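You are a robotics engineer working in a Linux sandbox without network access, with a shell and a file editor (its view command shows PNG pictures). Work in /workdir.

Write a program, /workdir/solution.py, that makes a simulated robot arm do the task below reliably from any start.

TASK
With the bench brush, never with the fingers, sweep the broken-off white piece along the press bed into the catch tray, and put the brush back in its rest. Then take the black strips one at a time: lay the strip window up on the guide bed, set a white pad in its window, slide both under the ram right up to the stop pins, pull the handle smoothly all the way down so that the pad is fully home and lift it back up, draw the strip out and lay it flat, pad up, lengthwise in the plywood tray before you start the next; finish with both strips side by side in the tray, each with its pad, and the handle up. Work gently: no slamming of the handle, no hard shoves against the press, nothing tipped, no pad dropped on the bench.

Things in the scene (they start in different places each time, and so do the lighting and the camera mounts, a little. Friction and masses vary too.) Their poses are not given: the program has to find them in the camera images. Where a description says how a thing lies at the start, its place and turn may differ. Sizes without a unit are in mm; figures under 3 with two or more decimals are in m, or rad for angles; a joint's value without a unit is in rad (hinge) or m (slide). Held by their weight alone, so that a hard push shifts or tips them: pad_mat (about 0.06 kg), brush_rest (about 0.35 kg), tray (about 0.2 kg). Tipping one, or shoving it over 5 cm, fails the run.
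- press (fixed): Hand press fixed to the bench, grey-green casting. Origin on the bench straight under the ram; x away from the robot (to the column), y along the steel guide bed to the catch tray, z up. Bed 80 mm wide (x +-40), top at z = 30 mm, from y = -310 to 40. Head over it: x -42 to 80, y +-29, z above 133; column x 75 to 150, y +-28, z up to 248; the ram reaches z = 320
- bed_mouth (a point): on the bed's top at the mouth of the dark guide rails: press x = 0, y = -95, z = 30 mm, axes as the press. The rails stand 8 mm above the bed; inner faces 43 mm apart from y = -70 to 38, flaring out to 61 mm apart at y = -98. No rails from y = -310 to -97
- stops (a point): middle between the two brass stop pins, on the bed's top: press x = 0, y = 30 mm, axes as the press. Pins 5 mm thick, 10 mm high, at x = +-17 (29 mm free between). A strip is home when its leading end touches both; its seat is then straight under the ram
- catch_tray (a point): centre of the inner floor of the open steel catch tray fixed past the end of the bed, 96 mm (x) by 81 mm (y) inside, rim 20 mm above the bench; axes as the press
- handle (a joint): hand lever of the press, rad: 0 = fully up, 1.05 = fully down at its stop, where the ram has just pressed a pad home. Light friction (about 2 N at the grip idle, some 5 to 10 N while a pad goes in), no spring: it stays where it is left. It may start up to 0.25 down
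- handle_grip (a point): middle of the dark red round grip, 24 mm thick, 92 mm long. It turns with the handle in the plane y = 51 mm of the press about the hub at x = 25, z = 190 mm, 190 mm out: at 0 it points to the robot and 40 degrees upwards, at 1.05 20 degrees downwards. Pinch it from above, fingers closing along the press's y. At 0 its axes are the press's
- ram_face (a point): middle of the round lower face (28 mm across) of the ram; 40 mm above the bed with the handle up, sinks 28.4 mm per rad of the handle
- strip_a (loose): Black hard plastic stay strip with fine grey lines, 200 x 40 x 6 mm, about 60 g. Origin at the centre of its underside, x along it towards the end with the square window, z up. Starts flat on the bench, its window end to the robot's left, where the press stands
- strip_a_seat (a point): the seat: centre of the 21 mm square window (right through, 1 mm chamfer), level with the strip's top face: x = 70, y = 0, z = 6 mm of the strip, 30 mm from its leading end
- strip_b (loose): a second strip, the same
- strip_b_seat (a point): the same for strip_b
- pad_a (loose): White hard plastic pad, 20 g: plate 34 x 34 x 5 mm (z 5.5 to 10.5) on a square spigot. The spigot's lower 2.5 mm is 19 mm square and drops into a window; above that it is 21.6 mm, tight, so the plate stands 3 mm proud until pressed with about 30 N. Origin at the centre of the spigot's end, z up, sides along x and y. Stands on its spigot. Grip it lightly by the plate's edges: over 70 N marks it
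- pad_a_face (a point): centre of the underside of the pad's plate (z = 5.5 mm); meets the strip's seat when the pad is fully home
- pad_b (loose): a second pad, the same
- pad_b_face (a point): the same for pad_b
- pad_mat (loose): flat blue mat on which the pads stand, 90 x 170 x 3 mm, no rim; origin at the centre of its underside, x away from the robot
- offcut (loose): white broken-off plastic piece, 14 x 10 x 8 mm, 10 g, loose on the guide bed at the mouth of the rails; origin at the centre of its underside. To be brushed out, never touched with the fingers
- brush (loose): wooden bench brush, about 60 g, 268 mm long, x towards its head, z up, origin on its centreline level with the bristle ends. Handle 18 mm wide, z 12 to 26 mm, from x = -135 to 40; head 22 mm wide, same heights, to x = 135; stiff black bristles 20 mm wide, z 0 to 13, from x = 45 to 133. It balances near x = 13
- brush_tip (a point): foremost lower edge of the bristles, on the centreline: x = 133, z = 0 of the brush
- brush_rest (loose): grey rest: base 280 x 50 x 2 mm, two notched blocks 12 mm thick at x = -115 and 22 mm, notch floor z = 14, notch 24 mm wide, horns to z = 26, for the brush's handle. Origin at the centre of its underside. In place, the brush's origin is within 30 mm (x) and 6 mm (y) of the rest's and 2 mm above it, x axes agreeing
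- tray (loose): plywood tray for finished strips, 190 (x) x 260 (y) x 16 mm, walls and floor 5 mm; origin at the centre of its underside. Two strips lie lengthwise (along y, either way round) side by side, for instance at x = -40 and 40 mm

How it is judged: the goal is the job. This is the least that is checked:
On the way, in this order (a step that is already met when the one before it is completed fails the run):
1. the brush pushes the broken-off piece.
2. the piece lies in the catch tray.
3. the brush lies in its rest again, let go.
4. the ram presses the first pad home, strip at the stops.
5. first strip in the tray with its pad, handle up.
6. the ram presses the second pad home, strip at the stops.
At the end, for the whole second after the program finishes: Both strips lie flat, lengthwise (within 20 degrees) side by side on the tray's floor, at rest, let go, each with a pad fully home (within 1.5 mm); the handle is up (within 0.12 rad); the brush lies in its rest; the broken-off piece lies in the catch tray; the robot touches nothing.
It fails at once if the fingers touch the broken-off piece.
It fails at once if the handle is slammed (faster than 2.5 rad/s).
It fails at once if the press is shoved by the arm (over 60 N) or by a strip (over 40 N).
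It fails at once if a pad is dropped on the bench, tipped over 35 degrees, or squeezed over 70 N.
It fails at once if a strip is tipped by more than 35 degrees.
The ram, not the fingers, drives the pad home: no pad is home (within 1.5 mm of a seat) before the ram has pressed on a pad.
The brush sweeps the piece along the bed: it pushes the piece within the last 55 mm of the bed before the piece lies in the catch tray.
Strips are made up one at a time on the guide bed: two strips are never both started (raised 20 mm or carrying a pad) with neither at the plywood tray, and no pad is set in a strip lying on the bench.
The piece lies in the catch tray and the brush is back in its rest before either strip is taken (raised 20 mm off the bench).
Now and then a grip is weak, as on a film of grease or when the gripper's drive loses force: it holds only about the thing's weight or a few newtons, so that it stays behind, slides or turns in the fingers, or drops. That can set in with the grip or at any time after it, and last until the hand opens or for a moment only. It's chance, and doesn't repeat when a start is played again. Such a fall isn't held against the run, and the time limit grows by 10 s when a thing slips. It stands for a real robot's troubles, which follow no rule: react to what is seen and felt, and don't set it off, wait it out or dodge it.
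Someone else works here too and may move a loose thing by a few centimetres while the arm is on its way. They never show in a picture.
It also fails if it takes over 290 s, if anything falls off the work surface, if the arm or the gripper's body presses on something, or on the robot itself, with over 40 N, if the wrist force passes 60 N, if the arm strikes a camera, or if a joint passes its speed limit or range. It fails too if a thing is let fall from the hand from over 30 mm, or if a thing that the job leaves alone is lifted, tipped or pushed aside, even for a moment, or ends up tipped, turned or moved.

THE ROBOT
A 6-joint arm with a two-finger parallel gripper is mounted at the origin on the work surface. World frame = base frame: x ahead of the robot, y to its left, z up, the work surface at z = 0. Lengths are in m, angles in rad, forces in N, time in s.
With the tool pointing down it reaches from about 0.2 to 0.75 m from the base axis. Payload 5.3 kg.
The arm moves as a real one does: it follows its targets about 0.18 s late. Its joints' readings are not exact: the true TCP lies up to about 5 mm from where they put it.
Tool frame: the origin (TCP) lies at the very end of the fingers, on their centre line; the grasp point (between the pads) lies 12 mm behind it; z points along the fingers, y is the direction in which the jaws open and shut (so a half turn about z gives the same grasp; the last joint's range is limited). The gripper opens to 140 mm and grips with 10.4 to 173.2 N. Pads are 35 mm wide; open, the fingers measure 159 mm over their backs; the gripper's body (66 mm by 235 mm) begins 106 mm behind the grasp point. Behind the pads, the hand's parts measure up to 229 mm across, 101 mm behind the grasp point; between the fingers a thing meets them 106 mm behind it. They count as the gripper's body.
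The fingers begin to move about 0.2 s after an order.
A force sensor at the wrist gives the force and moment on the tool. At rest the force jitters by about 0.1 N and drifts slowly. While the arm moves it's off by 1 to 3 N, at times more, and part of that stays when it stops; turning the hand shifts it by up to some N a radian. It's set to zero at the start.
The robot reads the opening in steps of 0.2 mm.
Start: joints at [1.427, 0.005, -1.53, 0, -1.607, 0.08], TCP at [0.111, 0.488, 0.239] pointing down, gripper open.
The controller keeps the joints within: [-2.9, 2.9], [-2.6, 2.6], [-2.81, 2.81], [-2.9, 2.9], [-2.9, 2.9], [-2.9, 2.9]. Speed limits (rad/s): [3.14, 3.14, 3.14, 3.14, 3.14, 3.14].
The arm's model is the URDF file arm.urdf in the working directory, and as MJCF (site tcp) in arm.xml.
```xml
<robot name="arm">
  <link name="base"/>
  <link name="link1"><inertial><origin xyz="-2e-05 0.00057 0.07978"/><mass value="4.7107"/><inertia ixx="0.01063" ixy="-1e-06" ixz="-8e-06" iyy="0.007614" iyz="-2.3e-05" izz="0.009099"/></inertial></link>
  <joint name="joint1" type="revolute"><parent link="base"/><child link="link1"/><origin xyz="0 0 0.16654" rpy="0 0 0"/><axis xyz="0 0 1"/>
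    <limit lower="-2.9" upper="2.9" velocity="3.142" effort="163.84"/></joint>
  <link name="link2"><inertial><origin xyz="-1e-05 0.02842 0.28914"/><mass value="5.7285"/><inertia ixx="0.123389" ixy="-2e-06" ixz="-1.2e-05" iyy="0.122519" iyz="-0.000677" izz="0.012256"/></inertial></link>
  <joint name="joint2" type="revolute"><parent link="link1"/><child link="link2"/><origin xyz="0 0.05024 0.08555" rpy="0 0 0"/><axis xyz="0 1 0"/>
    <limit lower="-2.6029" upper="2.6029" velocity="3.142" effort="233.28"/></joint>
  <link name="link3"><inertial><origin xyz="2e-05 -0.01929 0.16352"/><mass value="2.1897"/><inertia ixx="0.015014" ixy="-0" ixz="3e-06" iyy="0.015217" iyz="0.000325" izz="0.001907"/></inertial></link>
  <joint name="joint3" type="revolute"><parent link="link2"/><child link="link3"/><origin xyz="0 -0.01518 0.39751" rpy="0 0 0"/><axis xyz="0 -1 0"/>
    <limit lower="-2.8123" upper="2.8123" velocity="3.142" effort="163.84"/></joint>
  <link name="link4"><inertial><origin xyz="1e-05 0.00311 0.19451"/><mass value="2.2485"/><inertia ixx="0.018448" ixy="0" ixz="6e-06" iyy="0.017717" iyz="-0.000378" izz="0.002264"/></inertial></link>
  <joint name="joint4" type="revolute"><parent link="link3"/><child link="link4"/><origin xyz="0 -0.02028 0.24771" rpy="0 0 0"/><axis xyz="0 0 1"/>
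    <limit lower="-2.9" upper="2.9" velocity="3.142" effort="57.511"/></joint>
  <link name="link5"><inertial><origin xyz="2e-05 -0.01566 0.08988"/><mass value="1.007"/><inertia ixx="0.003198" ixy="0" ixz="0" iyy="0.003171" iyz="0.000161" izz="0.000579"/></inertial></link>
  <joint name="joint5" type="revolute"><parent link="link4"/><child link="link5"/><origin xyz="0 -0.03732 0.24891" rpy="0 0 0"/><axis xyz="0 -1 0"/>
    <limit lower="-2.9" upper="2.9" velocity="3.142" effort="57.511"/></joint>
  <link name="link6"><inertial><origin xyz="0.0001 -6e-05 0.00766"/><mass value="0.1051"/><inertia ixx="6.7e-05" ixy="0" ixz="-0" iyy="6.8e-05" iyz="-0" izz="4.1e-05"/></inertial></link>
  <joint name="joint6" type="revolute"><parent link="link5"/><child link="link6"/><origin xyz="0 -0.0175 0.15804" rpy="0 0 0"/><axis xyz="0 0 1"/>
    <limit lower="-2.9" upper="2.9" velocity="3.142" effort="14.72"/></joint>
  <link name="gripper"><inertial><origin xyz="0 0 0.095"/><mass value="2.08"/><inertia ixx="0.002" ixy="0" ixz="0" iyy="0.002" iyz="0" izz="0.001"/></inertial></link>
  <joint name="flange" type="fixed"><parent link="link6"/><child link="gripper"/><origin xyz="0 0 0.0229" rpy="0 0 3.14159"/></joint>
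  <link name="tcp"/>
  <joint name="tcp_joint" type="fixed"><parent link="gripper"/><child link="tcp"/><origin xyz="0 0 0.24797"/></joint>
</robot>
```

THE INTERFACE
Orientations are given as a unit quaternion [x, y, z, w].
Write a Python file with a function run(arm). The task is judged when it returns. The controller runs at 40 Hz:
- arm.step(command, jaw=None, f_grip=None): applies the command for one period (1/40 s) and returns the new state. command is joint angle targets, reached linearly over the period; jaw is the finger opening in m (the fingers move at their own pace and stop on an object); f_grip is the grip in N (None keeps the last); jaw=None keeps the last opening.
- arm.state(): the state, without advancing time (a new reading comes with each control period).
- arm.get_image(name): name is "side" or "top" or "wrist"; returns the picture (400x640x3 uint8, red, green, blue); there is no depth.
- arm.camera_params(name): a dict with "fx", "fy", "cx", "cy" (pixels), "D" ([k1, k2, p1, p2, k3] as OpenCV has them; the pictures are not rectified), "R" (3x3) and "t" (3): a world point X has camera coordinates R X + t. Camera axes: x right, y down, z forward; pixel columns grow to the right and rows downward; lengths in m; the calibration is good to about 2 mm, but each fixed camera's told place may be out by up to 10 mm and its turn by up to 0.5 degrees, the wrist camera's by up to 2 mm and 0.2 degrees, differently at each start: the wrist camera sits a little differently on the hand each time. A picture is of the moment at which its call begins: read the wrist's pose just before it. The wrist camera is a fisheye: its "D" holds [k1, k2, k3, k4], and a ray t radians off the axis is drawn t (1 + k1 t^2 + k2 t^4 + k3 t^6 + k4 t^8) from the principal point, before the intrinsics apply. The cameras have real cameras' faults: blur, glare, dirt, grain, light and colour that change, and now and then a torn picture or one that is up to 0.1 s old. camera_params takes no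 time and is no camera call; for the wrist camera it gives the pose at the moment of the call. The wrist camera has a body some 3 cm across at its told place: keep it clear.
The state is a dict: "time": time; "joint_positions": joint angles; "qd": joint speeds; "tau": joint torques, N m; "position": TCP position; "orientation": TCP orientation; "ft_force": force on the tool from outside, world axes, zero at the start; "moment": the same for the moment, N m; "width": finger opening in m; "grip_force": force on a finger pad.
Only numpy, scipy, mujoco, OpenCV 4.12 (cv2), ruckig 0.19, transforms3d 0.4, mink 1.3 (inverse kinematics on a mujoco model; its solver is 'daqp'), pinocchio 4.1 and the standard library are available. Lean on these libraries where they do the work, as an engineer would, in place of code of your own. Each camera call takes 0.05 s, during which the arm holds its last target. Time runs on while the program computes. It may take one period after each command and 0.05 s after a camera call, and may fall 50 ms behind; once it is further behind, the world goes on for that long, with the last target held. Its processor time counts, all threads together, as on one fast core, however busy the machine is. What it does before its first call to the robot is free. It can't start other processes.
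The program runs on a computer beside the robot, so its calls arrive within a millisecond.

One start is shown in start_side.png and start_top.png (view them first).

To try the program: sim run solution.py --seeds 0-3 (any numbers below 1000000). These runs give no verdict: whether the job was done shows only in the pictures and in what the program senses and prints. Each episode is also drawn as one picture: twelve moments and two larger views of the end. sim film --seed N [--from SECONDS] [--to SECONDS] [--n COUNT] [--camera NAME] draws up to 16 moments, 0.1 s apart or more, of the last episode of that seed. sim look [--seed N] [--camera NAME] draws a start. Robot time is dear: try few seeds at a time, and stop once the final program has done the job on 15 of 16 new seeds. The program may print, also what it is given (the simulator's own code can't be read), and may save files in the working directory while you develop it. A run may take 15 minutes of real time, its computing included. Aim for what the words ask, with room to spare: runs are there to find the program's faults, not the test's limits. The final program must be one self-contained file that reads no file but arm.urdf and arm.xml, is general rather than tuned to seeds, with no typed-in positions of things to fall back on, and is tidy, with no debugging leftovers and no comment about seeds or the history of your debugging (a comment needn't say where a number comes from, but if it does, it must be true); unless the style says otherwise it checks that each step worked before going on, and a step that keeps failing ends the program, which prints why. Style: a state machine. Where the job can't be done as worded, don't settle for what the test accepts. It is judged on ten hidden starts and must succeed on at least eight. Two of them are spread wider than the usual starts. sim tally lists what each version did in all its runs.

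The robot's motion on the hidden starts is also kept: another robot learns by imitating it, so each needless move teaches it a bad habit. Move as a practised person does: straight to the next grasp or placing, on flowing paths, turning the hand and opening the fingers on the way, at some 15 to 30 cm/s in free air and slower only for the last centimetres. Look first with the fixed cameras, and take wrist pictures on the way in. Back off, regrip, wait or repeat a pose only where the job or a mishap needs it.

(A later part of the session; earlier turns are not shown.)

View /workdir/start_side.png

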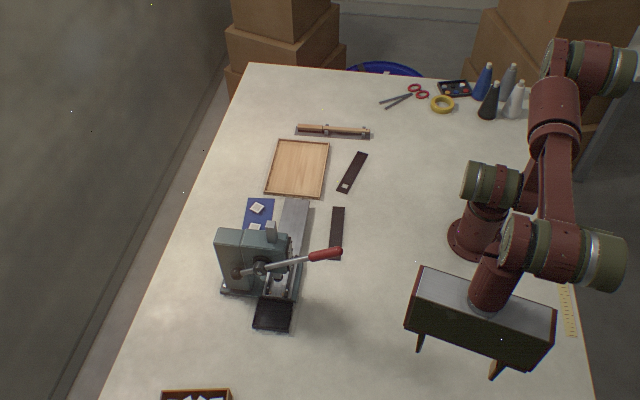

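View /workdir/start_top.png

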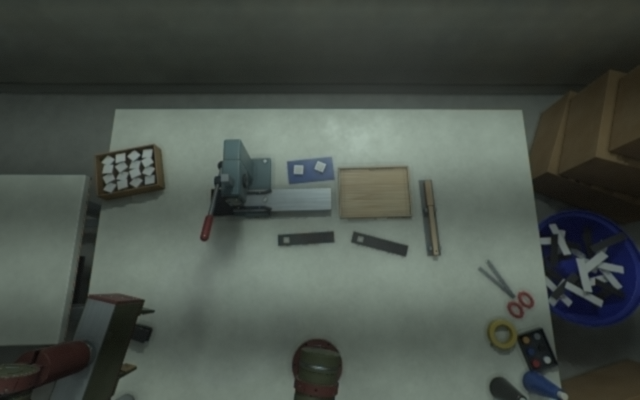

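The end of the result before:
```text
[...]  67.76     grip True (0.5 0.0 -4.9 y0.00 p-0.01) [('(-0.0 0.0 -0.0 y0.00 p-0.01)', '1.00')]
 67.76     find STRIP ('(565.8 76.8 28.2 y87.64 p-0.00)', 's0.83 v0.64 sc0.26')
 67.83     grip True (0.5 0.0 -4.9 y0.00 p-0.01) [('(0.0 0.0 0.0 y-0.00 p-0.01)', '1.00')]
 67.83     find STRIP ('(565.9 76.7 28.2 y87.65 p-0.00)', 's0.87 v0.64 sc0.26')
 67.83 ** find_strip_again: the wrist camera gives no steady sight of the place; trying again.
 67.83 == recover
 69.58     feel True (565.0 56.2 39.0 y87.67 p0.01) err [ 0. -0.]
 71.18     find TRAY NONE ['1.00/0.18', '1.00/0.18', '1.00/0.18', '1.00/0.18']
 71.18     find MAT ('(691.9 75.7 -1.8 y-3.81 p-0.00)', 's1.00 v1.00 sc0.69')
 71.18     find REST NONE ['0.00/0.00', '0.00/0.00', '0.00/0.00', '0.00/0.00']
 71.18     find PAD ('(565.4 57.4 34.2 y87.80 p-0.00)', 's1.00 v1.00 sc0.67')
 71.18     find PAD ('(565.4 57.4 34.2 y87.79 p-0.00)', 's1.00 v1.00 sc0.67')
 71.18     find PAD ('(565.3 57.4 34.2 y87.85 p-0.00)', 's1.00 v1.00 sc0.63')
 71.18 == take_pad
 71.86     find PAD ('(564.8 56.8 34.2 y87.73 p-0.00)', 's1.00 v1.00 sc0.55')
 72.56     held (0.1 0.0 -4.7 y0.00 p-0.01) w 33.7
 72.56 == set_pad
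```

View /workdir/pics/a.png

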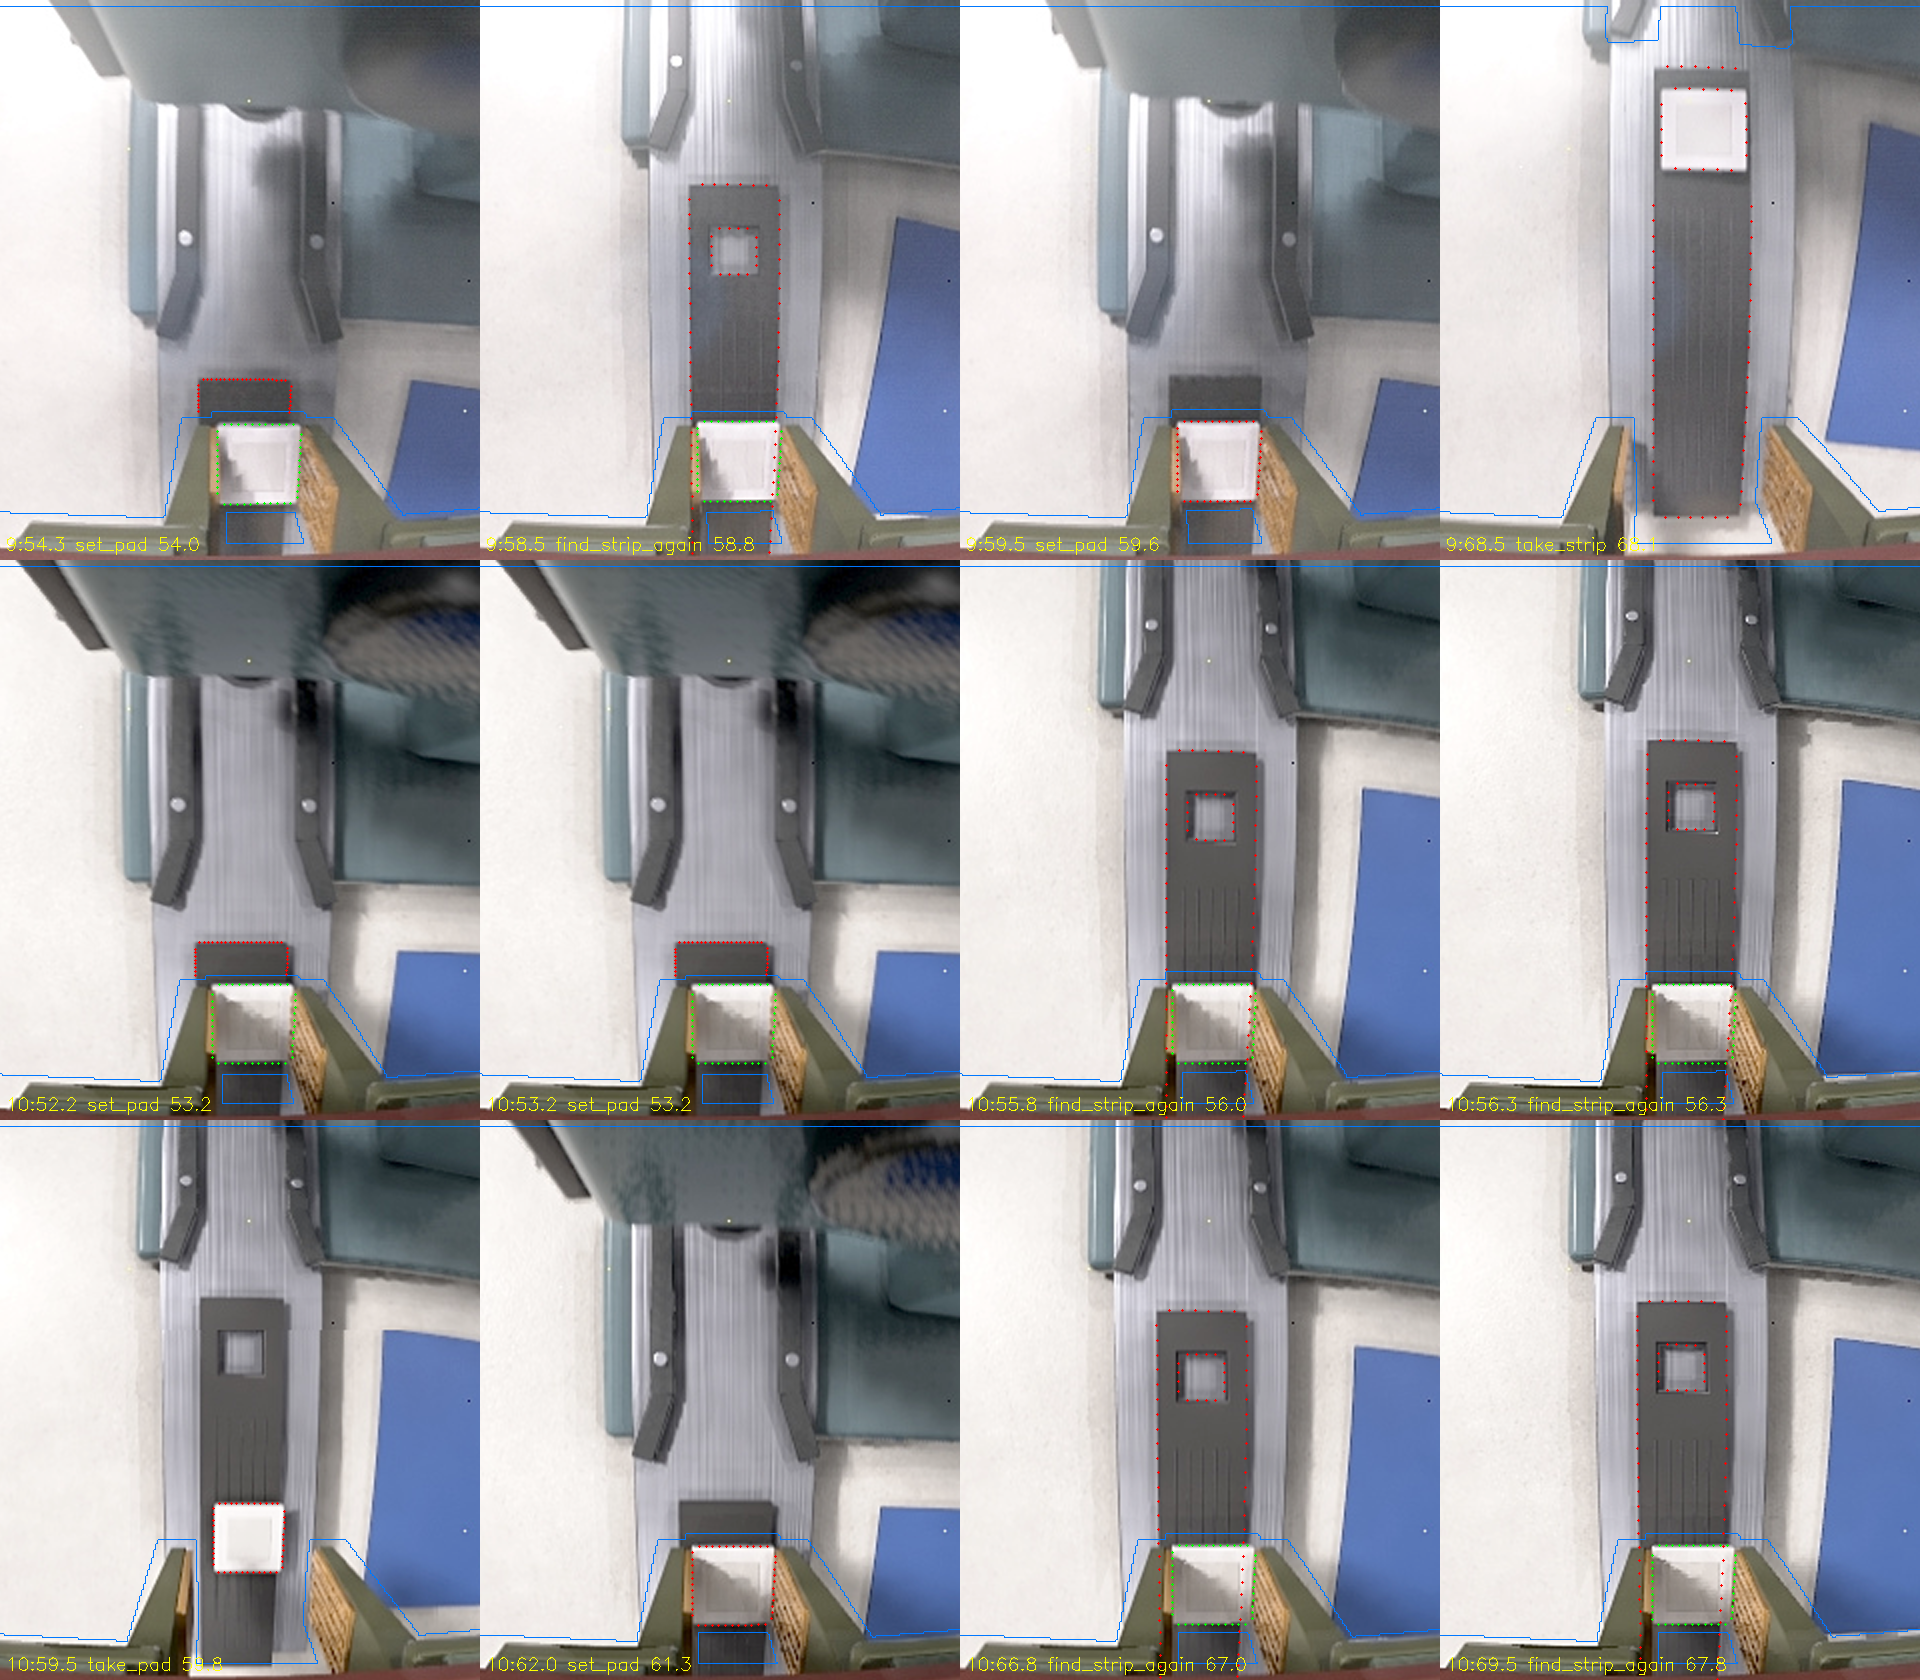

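```bash
cd /workdir && cat > /tmp/t.py <<'EOF'
exec(open('dev/off.py').read())
np.set_printoptions(precision=2,suppress=True,linewidth=200)
for s,t0,t1 in(('9',53.2,55.2),('10',22.5,24.6)):
    T=load(s)['ticks']
    R=[t for t in T if t0<t[0]<t1];q0=R[-1][12]
    for t in R: print('%.3f'%t[0],t[1][:8],*['| ref %7.2f cmd %7.2f q %7.2f tau %6.2f'%((t[12][j]-q0[j])*1e3,(t[9][j]-q0[j])*1e3,(t[7][j]-q0[j])*1e3,t[10][j]) for j in(0,1)],'F%.0f'%np.linalg.norm(t[4]))
EOF
python /tmp/t.py
```

```text
53.208 set_pad | ref -178.34 cmd -163.45 q -188.94 tau  11.65 | ref  243.24 cmd  215.46 q  260.53 tau -68.39 F3
53.233 set_pad | ref -173.56 cmd -156.35 q -186.21 tau  11.81 | ref  234.84 cmd  203.33 q  255.28 tau -69.55 F2
53.258 set_pad | ref -168.17 cmd -148.74 q -182.88 tau  11.87 | ref  225.53 cmd  190.66 q  249.34 tau -71.32 F2
53.283 set_pad | ref -162.25 cmd -140.94 q -178.98 tau  11.99 | ref  215.50 cmd  178.07 q  242.43 tau -71.95 F2
53.308 set_pad | ref -155.92 cmd -133.10 q -174.47 tau  11.86 | ref  204.98 cmd  165.77 q  234.67 tau -72.30 F2
53.333 set_pad | ref -149.28 cmd -125.34 q -169.37 tau  11.48 | ref  194.18 cmd  153.95 q  226.09 tau -71.71 F3
53.358 set_pad | ref -142.44 cmd -117.80 q -163.75 tau  10.96 | ref  183.31 cmd  142.79 q  216.81 tau -70.53 F3
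53.383 set_pad | ref -135.49 cmd -110.47 q -157.69 tau  10.36 | ref  172.50 cmd  132.21 q  206.93 tau -69.13 F2
53.408 set_pad | ref -128.45 cmd -103.07 q -151.31 tau   9.79 | ref  161.77 cmd  121.78 q  196.59 tau -67.74 F2
53.433 set_pad | ref -121.30 cmd  -95.56 q -144.62 tau   9.37 | ref  151.12 cmd  111.42 q  186.11 tau -66.56 F2
53.458 set_pad | ref -114.06 cmd  -87.95 q -137.73 tau   9.12 | ref  140.55 cmd  101.14 q  175.49 tau -65.58 F2
53.483 set_pad | ref -106.71 cmd  -80.23 q -130.71 tau   8.97 | ref  130.06 cmd   90.93 q  164.87 tau -64.76 F2
53.508 set_pad | ref  -99.25 cmd  -72.40 q -123.59 tau   8.89 | ref  119.65 cmd   80.80 q  154.16 tau -64.02 F2
53.533 set_pad | ref  -91.69 cmd  -64.45 q -116.31 tau   8.86 | ref  109.32 cmd   70.75 q  143.54 tau -63.35 F2
53.558 set_pad | ref  -84.02 cmd  -56.40 q -109.00 tau   8.85 | ref   99.06 cmd   60.77 q  133.04 tau -62.73 F3
53.583 set_pad | ref  -76.25 cmd  -48.23 q -101.49 tau   8.86 | ref   88.88 cmd   50.86 q  122.55 tau -62.13 F2
53.608 set_pad | ref  -68.36 cmd  -39.94 q  -93.97 tau   8.85 | ref   78.77 cmd   41.03 q  112.10 tau -61.56 F2
53.633 set_pad | ref  -60.36 cmd  -31.54 q  -86.32 tau   8.88 | ref   68.75 cmd   31.28 q  101.78 tau -61.00 F3
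53.658 set_pad | ref  -52.29 cmd  -23.23 q  -78.52 tau   8.89 | ref   58.85 cmd   21.86 q   91.53 tau -60.43 F3
53.683 set_pad | ref  -44.29 cmd  -15.49 q  -70.67 tau   8.80 | ref   49.26 cmd   13.38 q   81.36 tau -59.74 F3
53.708 set_pad | ref  -36.53 cmd   -8.55 q  -62.75 tau   8.55 | ref   40.23 cmd    6.36 q   71.31 tau -58.74 F3
53.733 set_pad | ref  -29.16 cmd   -2.61 q  -54.75 tau   8.13 | ref   32.02 cmd    1.10 q   61.49 tau -57.34 F2
53.758 set_pad | ref  -22.36 cmd    2.13 q  -46.91 tau   7.59 | ref   24.83 cmd   -2.43 q   52.01 tau -55.57 F1
53.783 set_pad | ref  -16.28 cmd    5.63 q  -39.28 tau   6.99 | ref   18.70 cmd   -4.72 q   42.99 tau -53.73 F2
53.808 set_pad | ref  -10.96 cmd    8.21 q  -31.99 tau   6.40 | ref   13.56 cmd   -6.32 q   34.71 tau -52.29 F2
53.833 set_pad | ref   -6.42 cmd    9.94 q  -25.20 tau   5.95 | ref    9.30 cmd   -7.42 q   27.29 tau -51.47 F3
53.858 set_pad | ref   -2.68 cmd   10.80 q  -19.02 tau   5.63 | ref    5.80 cmd   -8.15 q   20.86 tau -51.19 F4
53.883 set_pad | ref    0.25 cmd   12.17 q  -13.47 tau   5.48 | ref    2.98 cmd   -9.46 q   15.21 tau -51.35 F3
53.908 set_pad | ref    2.35 cmd   11.89 q   -8.66 tau   5.64 | ref    0.87 cmd   -9.22 q   10.47 tau -51.78 F2
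53.933 set_pad | ref    3.72 cmd   10.75 q   -4.51 tau   5.46 | ref   -0.55 cmd   -7.93 q    6.49 tau -51.70 F2
53.958 set_pad | ref    4.50 cmd    9.30 q   -1.05 tau   5.22 | ref   -1.38 cmd   -6.20 q    3.16 tau -51.07 F2
54.033 set_pad | ref    4.80 cmd    6.79 q    5.13 tau   6.25 | ref   -1.23 cmd   -1.03 q   -2.60 tau -51.33 F1
54.058 set_pad | ref    4.59 cmd    2.83 q    6.12 tau   5.83 | ref   -0.63 cmd    9.03 q   -3.44 tau -49.36 F1
54.083 set_pad | ref    4.33 cmd   -0.25 q    6.66 tau   5.42 | ref    0.08 cmd   10.98 q   -3.61 tau -42.10 F1
54.108 set_pad | ref    4.06 cmd   -2.93 q    6.68 tau   1.62 | ref    0.83 cmd   11.68 q   -3.59 tau -29.66 F1
54.133 set_pad | ref    3.81 cmd   -3.37 q    6.67 tau  -4.60 | ref    1.51 cmd   11.80 q   -3.60 tau -19.78 F1
54.158 set_pad | ref    3.63 cmd   -3.12 q    6.61 tau  -9.47 | ref    2.06 cmd   11.71 q   -3.49 tau -15.29 F1
54.183 set_pad | ref    3.54 cmd   -2.70 q    6.48 tau  -9.79 | ref    2.41 cmd   11.36 q   -3.07 tau -15.56 F1
54.208 set_pad | ref    3.52 cmd   -2.30 q    6.03 tau  -8.52 | ref    2.62 cmd   11.03 q   -2.24 tau -16.60 F1
54.233 set_pad | ref    3.52 cmd   -1.86 q    5.47 tau  -8.08 | ref    2.78 cmd   10.73 q   -1.33 tau -17.37 F1
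54.258 set_pad | ref    3.52 cmd   -1.35 q    4.96 tau  -8.82 | ref    2.94 cmd   10.39 q   -0.42 tau -16.31 F9
54.283 set_pad | ref    4.42 cmd   10.22 q    4.64 tau  -9.94 | ref    2.19 cmd   -4.59 q    0.20 tau -13.17 F15
54.308 set_pad | ref    4.42 cmd    7.48 q    4.60 tau  -3.53 | ref    2.08 cmd   -3.87 q    0.26 tau -21.45 F11
54.333 set_pad | ref    4.42 cmd    7.73 q    4.59 tau   1.14 | ref    1.77 cmd   -5.31 q    0.30 tau -31.77 F11
54.358 set_pad | ref    4.42 cmd    7.86 q    4.56 tau   4.14 | ref    1.26 cmd   -6.79 q    0.29 tau -40.09 F9
54.383 set_pad | ref    4.42 cmd    7.92 q    4.52 tau   6.19 | ref    0.63 cmd   -7.96 q    0.34 tau -47.30 F9
54.408 set_pad | ref    4.42 cmd    7.96 q    4.53 tau   7.58 | ref   -0.03 cmd   -8.76 q    0.39 tau -53.45 F3
54.433 set_pad | ref    4.42 cmd    7.56 q    4.58 tau   8.36 | ref   -0.61 cmd   -7.78 q    0.42 tau -56.19 F1
54.458 set_pad | ref    4.42 cmd    7.19 q    4.60 tau   8.61 | ref   -1.03 cmd   -6.96 q    0.18 tau -55.64 F1
54.483 set_pad | ref    4.42 cmd    6.87 q    4.57 tau   8.58 | ref   -1.23 cmd   -6.02 q   -0.27 tau -54.42 F1
54.508 set_pad | ref    4.42 cmd    6.61 q    4.62 tau   8.44 | ref   -1.29 cmd   -5.27 q   -0.72 tau -53.34 F1
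54.533 set_pad | ref    4.42 cmd    6.35 q    4.58 tau   8.26 | ref   -1.29 cmd   -4.82 q   -1.11 tau -52.67 F0
54.558 set_pad | ref    4.39 cmd    5.88 q    4.58 tau   8.05 | ref   -1.28 cmd   -4.32 q   -1.44 tau -52.40 F0
54.583 set_pad | ref    4.24 cmd    3.96 q    4.60 tau   7.54 | ref   -1.20 cmd   -2.81 q   -1.64 tau -52.21 F0
54.608 set_pad | ref    3.82 cmd   -0.42 q    4.60 tau   5.57 | ref   -1.10 cmd   -1.28 q   -1.78 tau -51.46 F1
54.633 set_pad | ref    3.17 cmd   -3.19 q    4.57 tau   1.08 | ref   -1.03 cmd   -0.34 q   -1.82 tau -50.11 F0
54.658 set_pad | ref    2.40 cmd   -3.98 q    4.58 tau  -4.13 | ref   -0.97 cmd    0.40 q   -1.77 tau -47.66 F1
54.683 set_pad | ref    1.66 cmd   -4.38 q    4.62 tau  -8.45 | ref   -0.91 cmd    1.17 q   -1.78 tau -45.30 F1
54.708 set_pad | ref    1.07 cmd   -4.37 q    4.51 tau  -9.61 | ref   -0.82 cmd    2.20 q   -1.75 tau -42.87 F2
54.733 set_pad | ref    0.75 cmd   -3.84 q    4.18 tau  -9.25 | ref   -0.71 cmd    3.57 q   -1.82 tau -40.06 F1
54.758 set_pad | ref    0.65 cmd   -3.30 q    3.70 tau  -8.57 | ref   -0.56 cmd    5.16 q   -1.78 tau -36.55 F1
54.783 set_pad | ref    0.65 cmd   -3.10 q    3.14 tau  -7.98 | ref   -0.41 cmd    5.79 q   -1.81 tau -32.38 F1
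54.808 set_pad | ref    0.65 cmd   -3.07 q    2.62 tau  -7.71 | ref   -0.26 cmd    5.55 q   -1.77 tau -28.53 F1
54.833 set_pad | ref    0.65 cmd   -2.88 q    2.14 tau  -7.61 | ref   -0.10 cmd    5.35 q   -1.75 tau -25.60 F0
54.858 set_pad | ref    0.65 cmd   -2.52 q    1.70 tau  -7.51 | ref    0.05 cmd    5.22 q   -1.79 tau -23.29 F1
54.883 set_pad | ref    0.65 cmd   -2.06 q    1.30 tau  -7.44 | ref    0.21 cmd    5.17 q   -1.76 tau -21.26 F1
54.908 set_pad | ref    0.65 cmd   -1.56 q    0.94 tau  -7.41 | ref    0.36 cmd    5.14 q   -1.78 tau -19.32 F1
54.933 set_pad | ref    0.65 cmd   -1.09 q    0.75 tau  -7.64 | ref    0.52 cmd    5.17 q   -1.76 tau -17.38 F1
54.958 set_pad | ref    0.65 cmd   -0.70 q    0.60 tau  -7.64 | ref    0.67 cmd    5.21 q   -1.77 tau -15.37 F1
54.983 set_pad | ref    0.65 cmd   -0.39 q    0.48 tau  -7.77 | ref    0.83 cmd    5.29 q   -1.70 tau -16.11 F0
55.008 set_pad | ref    0.65 cmd   -0.14 q    0.44 tau  -7.78 | ref    0.98 cmd    5.36 q   -1.37 tau -17.17 F1
55.033 set_pad | ref    0.65 cmd    0.04 q    0.42 tau  -7.71 | ref    1.14 cmd    5.30 q   -0.95 tau -17.37 F1
55.058 set_pad | ref    0.65 cmd    0.18 q    0.44 tau  -7.52 | ref    1.29 cmd    5.14 q   -0.62 tau -15.04 F7
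55.083 set_pad | ref   -0.00 cmd   -2.88 q    0.45 tau  -7.71 | ref    1.56 cmd    4.93 q   -0.44 tau -12.94 F10
55.108 set_pad | ref   -0.00 cmd   -0.60 q    0.45 tau  -9.31 | ref    1.45 cmd    1.62 q   -0.29 tau -12.62 F12
55.133 set_pad | ref   -0.00 cmd   -0.62 q    0.49 tau  -9.14 | ref    1.15 cmd   -3.31 q   -0.28 tau -15.47 F11
55.158 set_pad | ref   -0.00 cmd   -0.63 q    0.39 tau  -8.85 | ref    0.63 cmd   -9.39 q   -0.24 tau -23.28 F9
55.183 set_pad | ref    0.00 cmd   -0.63 q    0.47 tau  -8.68 | ref    0.00 cmd  -10.50 q   -0.24 tau -34.25 F7
22.508 take_pad | ref  -95.69 cmd  -95.77 q  -95.54 tau   7.48 | ref  300.85 cmd  305.01 q  296.92 tau -34.91 F1
22.533 take_pad | ref  -95.69 cmd  -95.79 q  -95.59 tau   7.45 | ref  301.58 cmd  304.46 q  298.44 tau -35.50 F1
22.558 take_pad | ref  -95.69 cmd  -95.78 q  -95.57 tau   7.43 | ref  302.01 cmd  303.83 q  299.75 tau -36.08 F2
22.583 take_pad | ref  -95.69 cmd  -95.78 q  -95.59 tau   7.40 | ref  302.21 cmd  303.27 q  300.86 tau -36.36 F2
22.608 take_pad | ref  -95.69 cmd  -95.77 q  -95.53 tau   7.38 | ref  302.27 cmd  302.82 q  301.65 tau -36.26 F2
22.633 take_pad | ref  -95.69 cmd  -95.80 q  -95.57 tau   7.36 | ref  302.28 cmd  302.57 q  302.17 tau -35.87 F1
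22.658 take_pad | ref  -95.69 cmd  -95.79 q  -95.58 tau   7.32 | ref  302.28 cmd  302.47 q  302.54 tau -35.30 F1
22.683 take_pad | ref  -95.69 cmd  -95.79 q  -95.58 tau   7.28 | ref  302.28 cmd  302.34 q  302.68 tau -34.67 F1
22.708 take_pad | ref  -95.69 cmd  -95.78 q  -95.57 tau   7.24 | ref  302.28 cmd  302.21 q  302.74 tau -34.28 F0
22.733 take_pad | ref  -95.69 cmd  -95.79 q  -95.57 tau   7.21 | ref  302.28 cmd  302.11 q  302.70 tau -34.91 F0
22.758 take_pad | ref  -95.69 cmd  -95.79 q  -95.60 tau   7.15 | ref  302.28 cmd  302.08 q  302.74 tau -35.45 F0
22.783 take_pad | ref  -95.69 cmd  -95.78 q  -95.57 tau   7.13 | ref  302.28 cmd  302.03 q  302.73 tau -35.90 F0
22.808 take_pad | ref  -95.69 cmd  -95.78 q  -95.59 tau   7.08 | ref  302.28 cmd  302.00 q  302.73 tau -36.28 F0
22.833 take_pad | ref  -95.69 cmd  -95.78 q  -95.63 tau   7.04 | ref  302.28 cmd  301.98 q  302.72 tau -36.63 F0
22.858 take_pad | ref  -95.69 cmd  -95.76 q  -95.61 tau   7.01 | ref  302.28 cmd  301.97 q  302.65 tau -36.94 F0
22.883 take_pad | ref  -95.69 cmd  -95.76 q  -95.58 tau   6.98 | ref  302.28 cmd  301.99 q  302.67 tau -37.21 F0
22.908 take_pad | ref  -95.69 cmd  -95.77 q  -95.60 tau   6.95 | ref  302.28 cmd  301.99 q  302.70 tau -37.45 F0
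22.933 take_pad | ref  -95.69 cmd  -95.77 q  -95.61 tau   6.91 | ref  302.28 cmd  301.96 q  302.72 tau -37.68 F0
22.958 set_pad | ref  -95.69 cmd  -95.76 q  -95.58 tau   6.86 | ref  302.27 cmd  301.72 q  302.67 tau -37.96 F0
22.983 set_pad | ref  -95.69 cmd  -95.78 q  -95.61 tau   6.82 | ref  302.17 cmd  300.26 q  302.70 tau -38.62 F0
23.008 set_pad | ref  -95.69 cmd  -95.79 q  -95.60 tau   6.76 | ref  301.90 cmd  296.57 q  302.69 tau -40.86 F0
23.033 set_pad | ref  -95.69 cmd  -95.82 q  -95.57 tau   6.70 | ref  301.38 cmd  290.89 q  302.70 tau -46.47 F0
23.058 set_pad | ref  -95.70 cmd  -95.88 q  -95.61 tau   6.63 | ref  300.54 cmd  289.66 q  302.69 tau -55.78 F0
23.083 set_pad | ref  -95.70 cmd  -95.93 q  -95.59 tau   6.51 | ref  299.29 cmd  287.67 q  302.70 tau -64.48 F0
23.108 set_pad | ref  -95.71 cmd  -96.02 q  -95.57 tau   6.36 | ref  297.64 cmd  285.05 q  302.67 tau -73.24 F1
23.133 set_pad | ref  -95.73 cmd  -96.13 q  -95.60 tau   6.18 | ref  295.62 cmd  282.03 q  302.69 tau -79.10 F2
23.158 set_pad | ref  -95.74 cmd  -96.22 q  -95.63 tau   5.94 | ref  293.35 cmd  278.74 q  302.20 tau -82.74 F3
23.183 set_pad | ref  -95.76 cmd  -96.31 q  -95.57 tau   5.69 | ref  290.90 cmd  275.49 q  301.15 tau -83.45 F4
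23.208 set_pad | ref  -95.77 cmd  -96.44 q  -95.60 tau   5.41 | ref  288.37 cmd  272.46 q  299.46 tau -82.84 F3
23.233 set_pad | ref  -95.79 cmd  -96.53 q  -95.57 tau   5.09 | ref  285.84 cmd  269.85 q  297.21 tau -81.44 F3
23.258 set_pad | ref  -95.81 cmd  -96.64 q  -95.60 tau   4.75 | ref  283.39 cmd  267.77 q  294.40 tau -79.54 F2
23.283 set_pad | ref  -95.82 cmd  -96.71 q  -95.58 tau   4.39 | ref  281.08 cmd  266.36 q  291.34 tau -77.36 F1
23.308 set_pad | ref  -95.83 cmd  -96.65 q  -95.58 tau   4.05 | ref  278.94 cmd  265.40 q  288.06 tau -75.07 F1
23.333 set_pad | ref  -95.76 cmd  -95.79 q  -95.56 tau   3.89 | ref  276.81 cmd  264.05 q  284.77 tau -72.95 F2
23.358 set_pad | ref  -95.55 cmd  -94.56 q  -95.58 tau   4.42 | ref  274.46 cmd  261.88 q  281.54 tau -71.30 F2
23.383 set_pad | ref  -95.12 cmd  -93.43 q  -95.60 tau   5.69 | ref  271.68 cmd  258.54 q  278.40 tau -70.21 F2
23.408 set_pad | ref  -94.41 cmd  -91.73 q  -95.58 tau   7.52 | ref  268.20 cmd  253.61 q  275.37 tau -69.67 F2
23.433 set_pad | ref  -93.35 cmd  -89.42 q  -95.59 tau   9.35 | ref  263.74 cmd  246.68 q  272.21 tau -69.00 F3
23.458 set_pad | ref  -91.92 cmd  -86.55 q  -95.38 tau  10.39 | ref  258.17 cmd  238.14 q  269.01 tau -73.26 F2
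23.483 set_pad | ref  -90.11 cmd  -83.34 q  -94.90 tau  10.57 | ref  251.45 cmd  226.57 q  265.60 tau -75.12 F3
23.508 set_pad | ref  -87.91 cmd  -79.73 q  -94.00 tau  10.74 | ref  243.52 cmd  213.98 q  261.20 tau -74.04 F5
23.533 set_pad | ref  -85.32 cmd  -75.71 q  -92.74 tau  10.76 | ref  234.36 cmd  200.16 q  255.86 tau -74.47 F4
23.558 set_pad | ref  -82.33 cmd  -71.24 q  -91.13 tau  10.73 | ref  223.94 cmd  185.14 q  249.58 tau -76.41 F3
23.583 set_pad | ref  -78.94 cmd  -66.44 q  -89.04 tau  10.88 | ref  212.38 cmd  169.45 q  242.26 tau -77.75 F1
23.608 set_pad | ref  -75.21 cmd  -61.51 q  -86.70 tau  10.93 | ref  199.94 cmd  153.83 q  233.82 tau -79.03 F2
23.633 set_pad | ref  -71.21 cmd  -56.54 q  -83.82 tau  10.78 | ref  186.90 cmd  138.57 q  224.28 tau -79.03 F2
23.658 set_pad | ref  -67.02 cmd  -51.60 q  -80.63 tau  10.49 | ref  173.50 cmd  123.89 q  213.63 tau -78.11 F2
23.683 set_pad | ref  -62.68 cmd  -46.79 q  -77.07 tau  10.09 | ref  159.99 cmd  110.00 q  202.08 tau -76.67 F2
23.708 set_pad | ref  -58.27 cmd  -42.10 q  -73.27 tau   9.66 | ref  146.55 cmd   96.81 q  189.81 tau -75.01 F1
23.733 set_pad | ref  -53.79 cmd  -37.35 q  -69.18 tau   9.21 | ref  133.20 cmd   83.77 q  177.05 tau -73.37 F1
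23.758 set_pad | ref  -49.23 cmd  -32.53 q  -64.92 tau   8.91 | ref  119.93 cmd   70.79 q  164.01 tau -71.96 F1
23.783 set_pad | ref  -44.60 cmd  -27.62 q  -60.55 tau   8.71 | ref  106.74 cmd   57.86 q  150.81 tau -70.79 F1
23.808 set_pad | ref  -39.88 cmd  -22.62 q  -56.15 tau   8.59 | ref   93.61 cmd   45.00 q  137.55 tau -69.79 F1
23.833 set_pad | ref  -35.10 cmd  -17.59 q  -51.51 tau   8.54 | ref   80.59 cmd   32.33 q  124.27 tau -68.90 F2
23.858 set_pad | ref  -30.32 cmd  -12.82 q  -46.86 tau   8.47 | ref   67.86 cmd   20.67 q  111.00 tau -67.98 F1
23.883 set_pad | ref  -25.64 cmd   -8.48 q  -42.16 tau   8.32 | ref   55.72 cmd   10.67 q   97.92 tau -66.77 F1
23.908 set_pad | ref  -21.15 cmd   -4.69 q  -37.45 tau   8.04 | ref   44.49 cmd    2.69 q   84.92 tau -65.09 F1
23.933 set_pad | ref  -16.96 cmd   -1.58 q  -32.63 tau   7.69 | ref   34.42 cmd   -3.21 q   72.32 tau -62.99 F1
23.958 set_pad | ref  -13.17 cmd    0.76 q  -28.10 tau   7.27 | ref   25.65 cmd   -7.31 q   60.27 tau -60.75 F2
23.983 set_pad | ref   -9.83 cmd    2.50 q  -23.64 tau   6.83 | ref   18.14 cmd  -10.24 q   48.98 tau -58.84 F1
24.008 set_pad | ref   -6.95 cmd    3.72 q  -19.39 tau   6.48 | ref   11.81 cmd  -12.34 q   38.74 tau -57.59 F1
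24.033 set_pad | ref   -4.54 cmd    4.41 q  -15.58 tau   6.24 | ref    6.56 cmd  -13.70 q   29.59 tau -56.96 F1
24.058 set_pad | ref   -2.62 cmd    5.75 q  -12.10 tau   6.14 | ref    2.31 cmd  -16.21 q   21.57 tau -56.93 F2
24.083 set_pad | ref   -1.20 cmd    5.89 q   -9.01 tau   6.35 | ref   -0.92 cmd  -16.37 q   14.67 tau -57.49 F2
24.108 set_pad | ref   -0.25 cmd    5.29 q   -6.39 tau   6.24 | ref   -3.12 cmd  -14.84 q    8.71 tau -57.36 F2
24.133 set_pad | ref    0.32 cmd    4.44 q   -4.08 tau   6.09 | ref   -4.45 cmd  -12.57 q    3.73 tau -56.32 F2
24.208 set_pad | ref    0.63 cmd    2.80 q    0.32 tau   6.65 | ref   -4.76 cmd   -7.71 q   -5.56 tau -56.45 F1
24.233 set_pad | ref    0.52 cmd    0.36 q    1.10 tau   6.35 | ref   -4.20 cmd    3.10 q   -7.12 tau -54.61 F1
24.258 set_pad | ref    0.39 cmd   -1.38 q    1.60 tau   6.02 | ref   -3.53 cmd    7.55 q   -7.83 tau -51.25 F2
24.283 set_pad | ref    0.26 cmd   -2.92 q    1.73 tau   5.46 | ref   -2.83 cmd    8.62 q   -7.68 tau -38.61 F1
24.308 set_pad | ref    0.14 cmd   -3.98 q    1.73 tau   1.88 | ref   -2.19 cmd    8.83 q   -7.71 tau -26.55 F1
24.333 set_pad | ref    0.05 cmd   -4.50 q    1.70 tau  -1.43 | ref   -1.68 cmd    8.74 q   -7.67 tau -20.19 F1
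24.358 set_pad | ref    0.01 cmd   -4.52 q    1.70 tau  -4.21 | ref   -1.36 cmd    8.41 q   -7.24 tau -19.55 F1
24.383 set_pad | ref    0.00 cmd   -4.33 q    1.71 tau  -6.29 | ref   -1.16 cmd    8.06 q   -6.43 tau -20.85 F0
24.408 set_pad | ref    0.00 cmd   -4.13 q    1.73 tau  -7.79 | ref   -1.02 cmd    7.71 q   -5.36 tau -21.80 F1
24.433 set_pad | ref    0.00 cmd   -3.99 q    1.74 tau  -8.94 | ref   -0.87 cmd    7.23 q   -4.25 tau -22.32 F0
24.458 set_pad | ref    0.00 cmd   -3.83 q    1.70 tau  -9.92 | ref   -0.73 cmd    6.50 q   -3.23 tau -22.62 F0
24.483 set_pad | ref    0.00 cmd   -3.64 q    1.56 tau  -8.77 | ref   -0.58 cmd    5.65 q   -2.18 tau -22.91 F1
24.508 set_pad | ref    0.00 cmd   -3.39 q    1.32 tau  -7.99 | ref   -0.44 cmd    4.71 q   -1.34 tau -23.18 F1
24.533 set_pad | ref    0.00 cmd   -3.07 q    1.06 tau  -7.87 | ref   -0.29 cmd    3.85 q   -0.66 tau -23.37 F1
24.558 set_pad | ref    0.00 cmd   -2.70 q    0.80 tau  -7.81 | ref   -0.15 cmd    3.12 q   -0.13 tau -22.65 F0
24.583 set_pad | ref    0.00 cmd   -2.32 q    0.53 tau  -7.78 | ref    0.00 cmd    2.54 q    0.23 tau -23.07 F0
```

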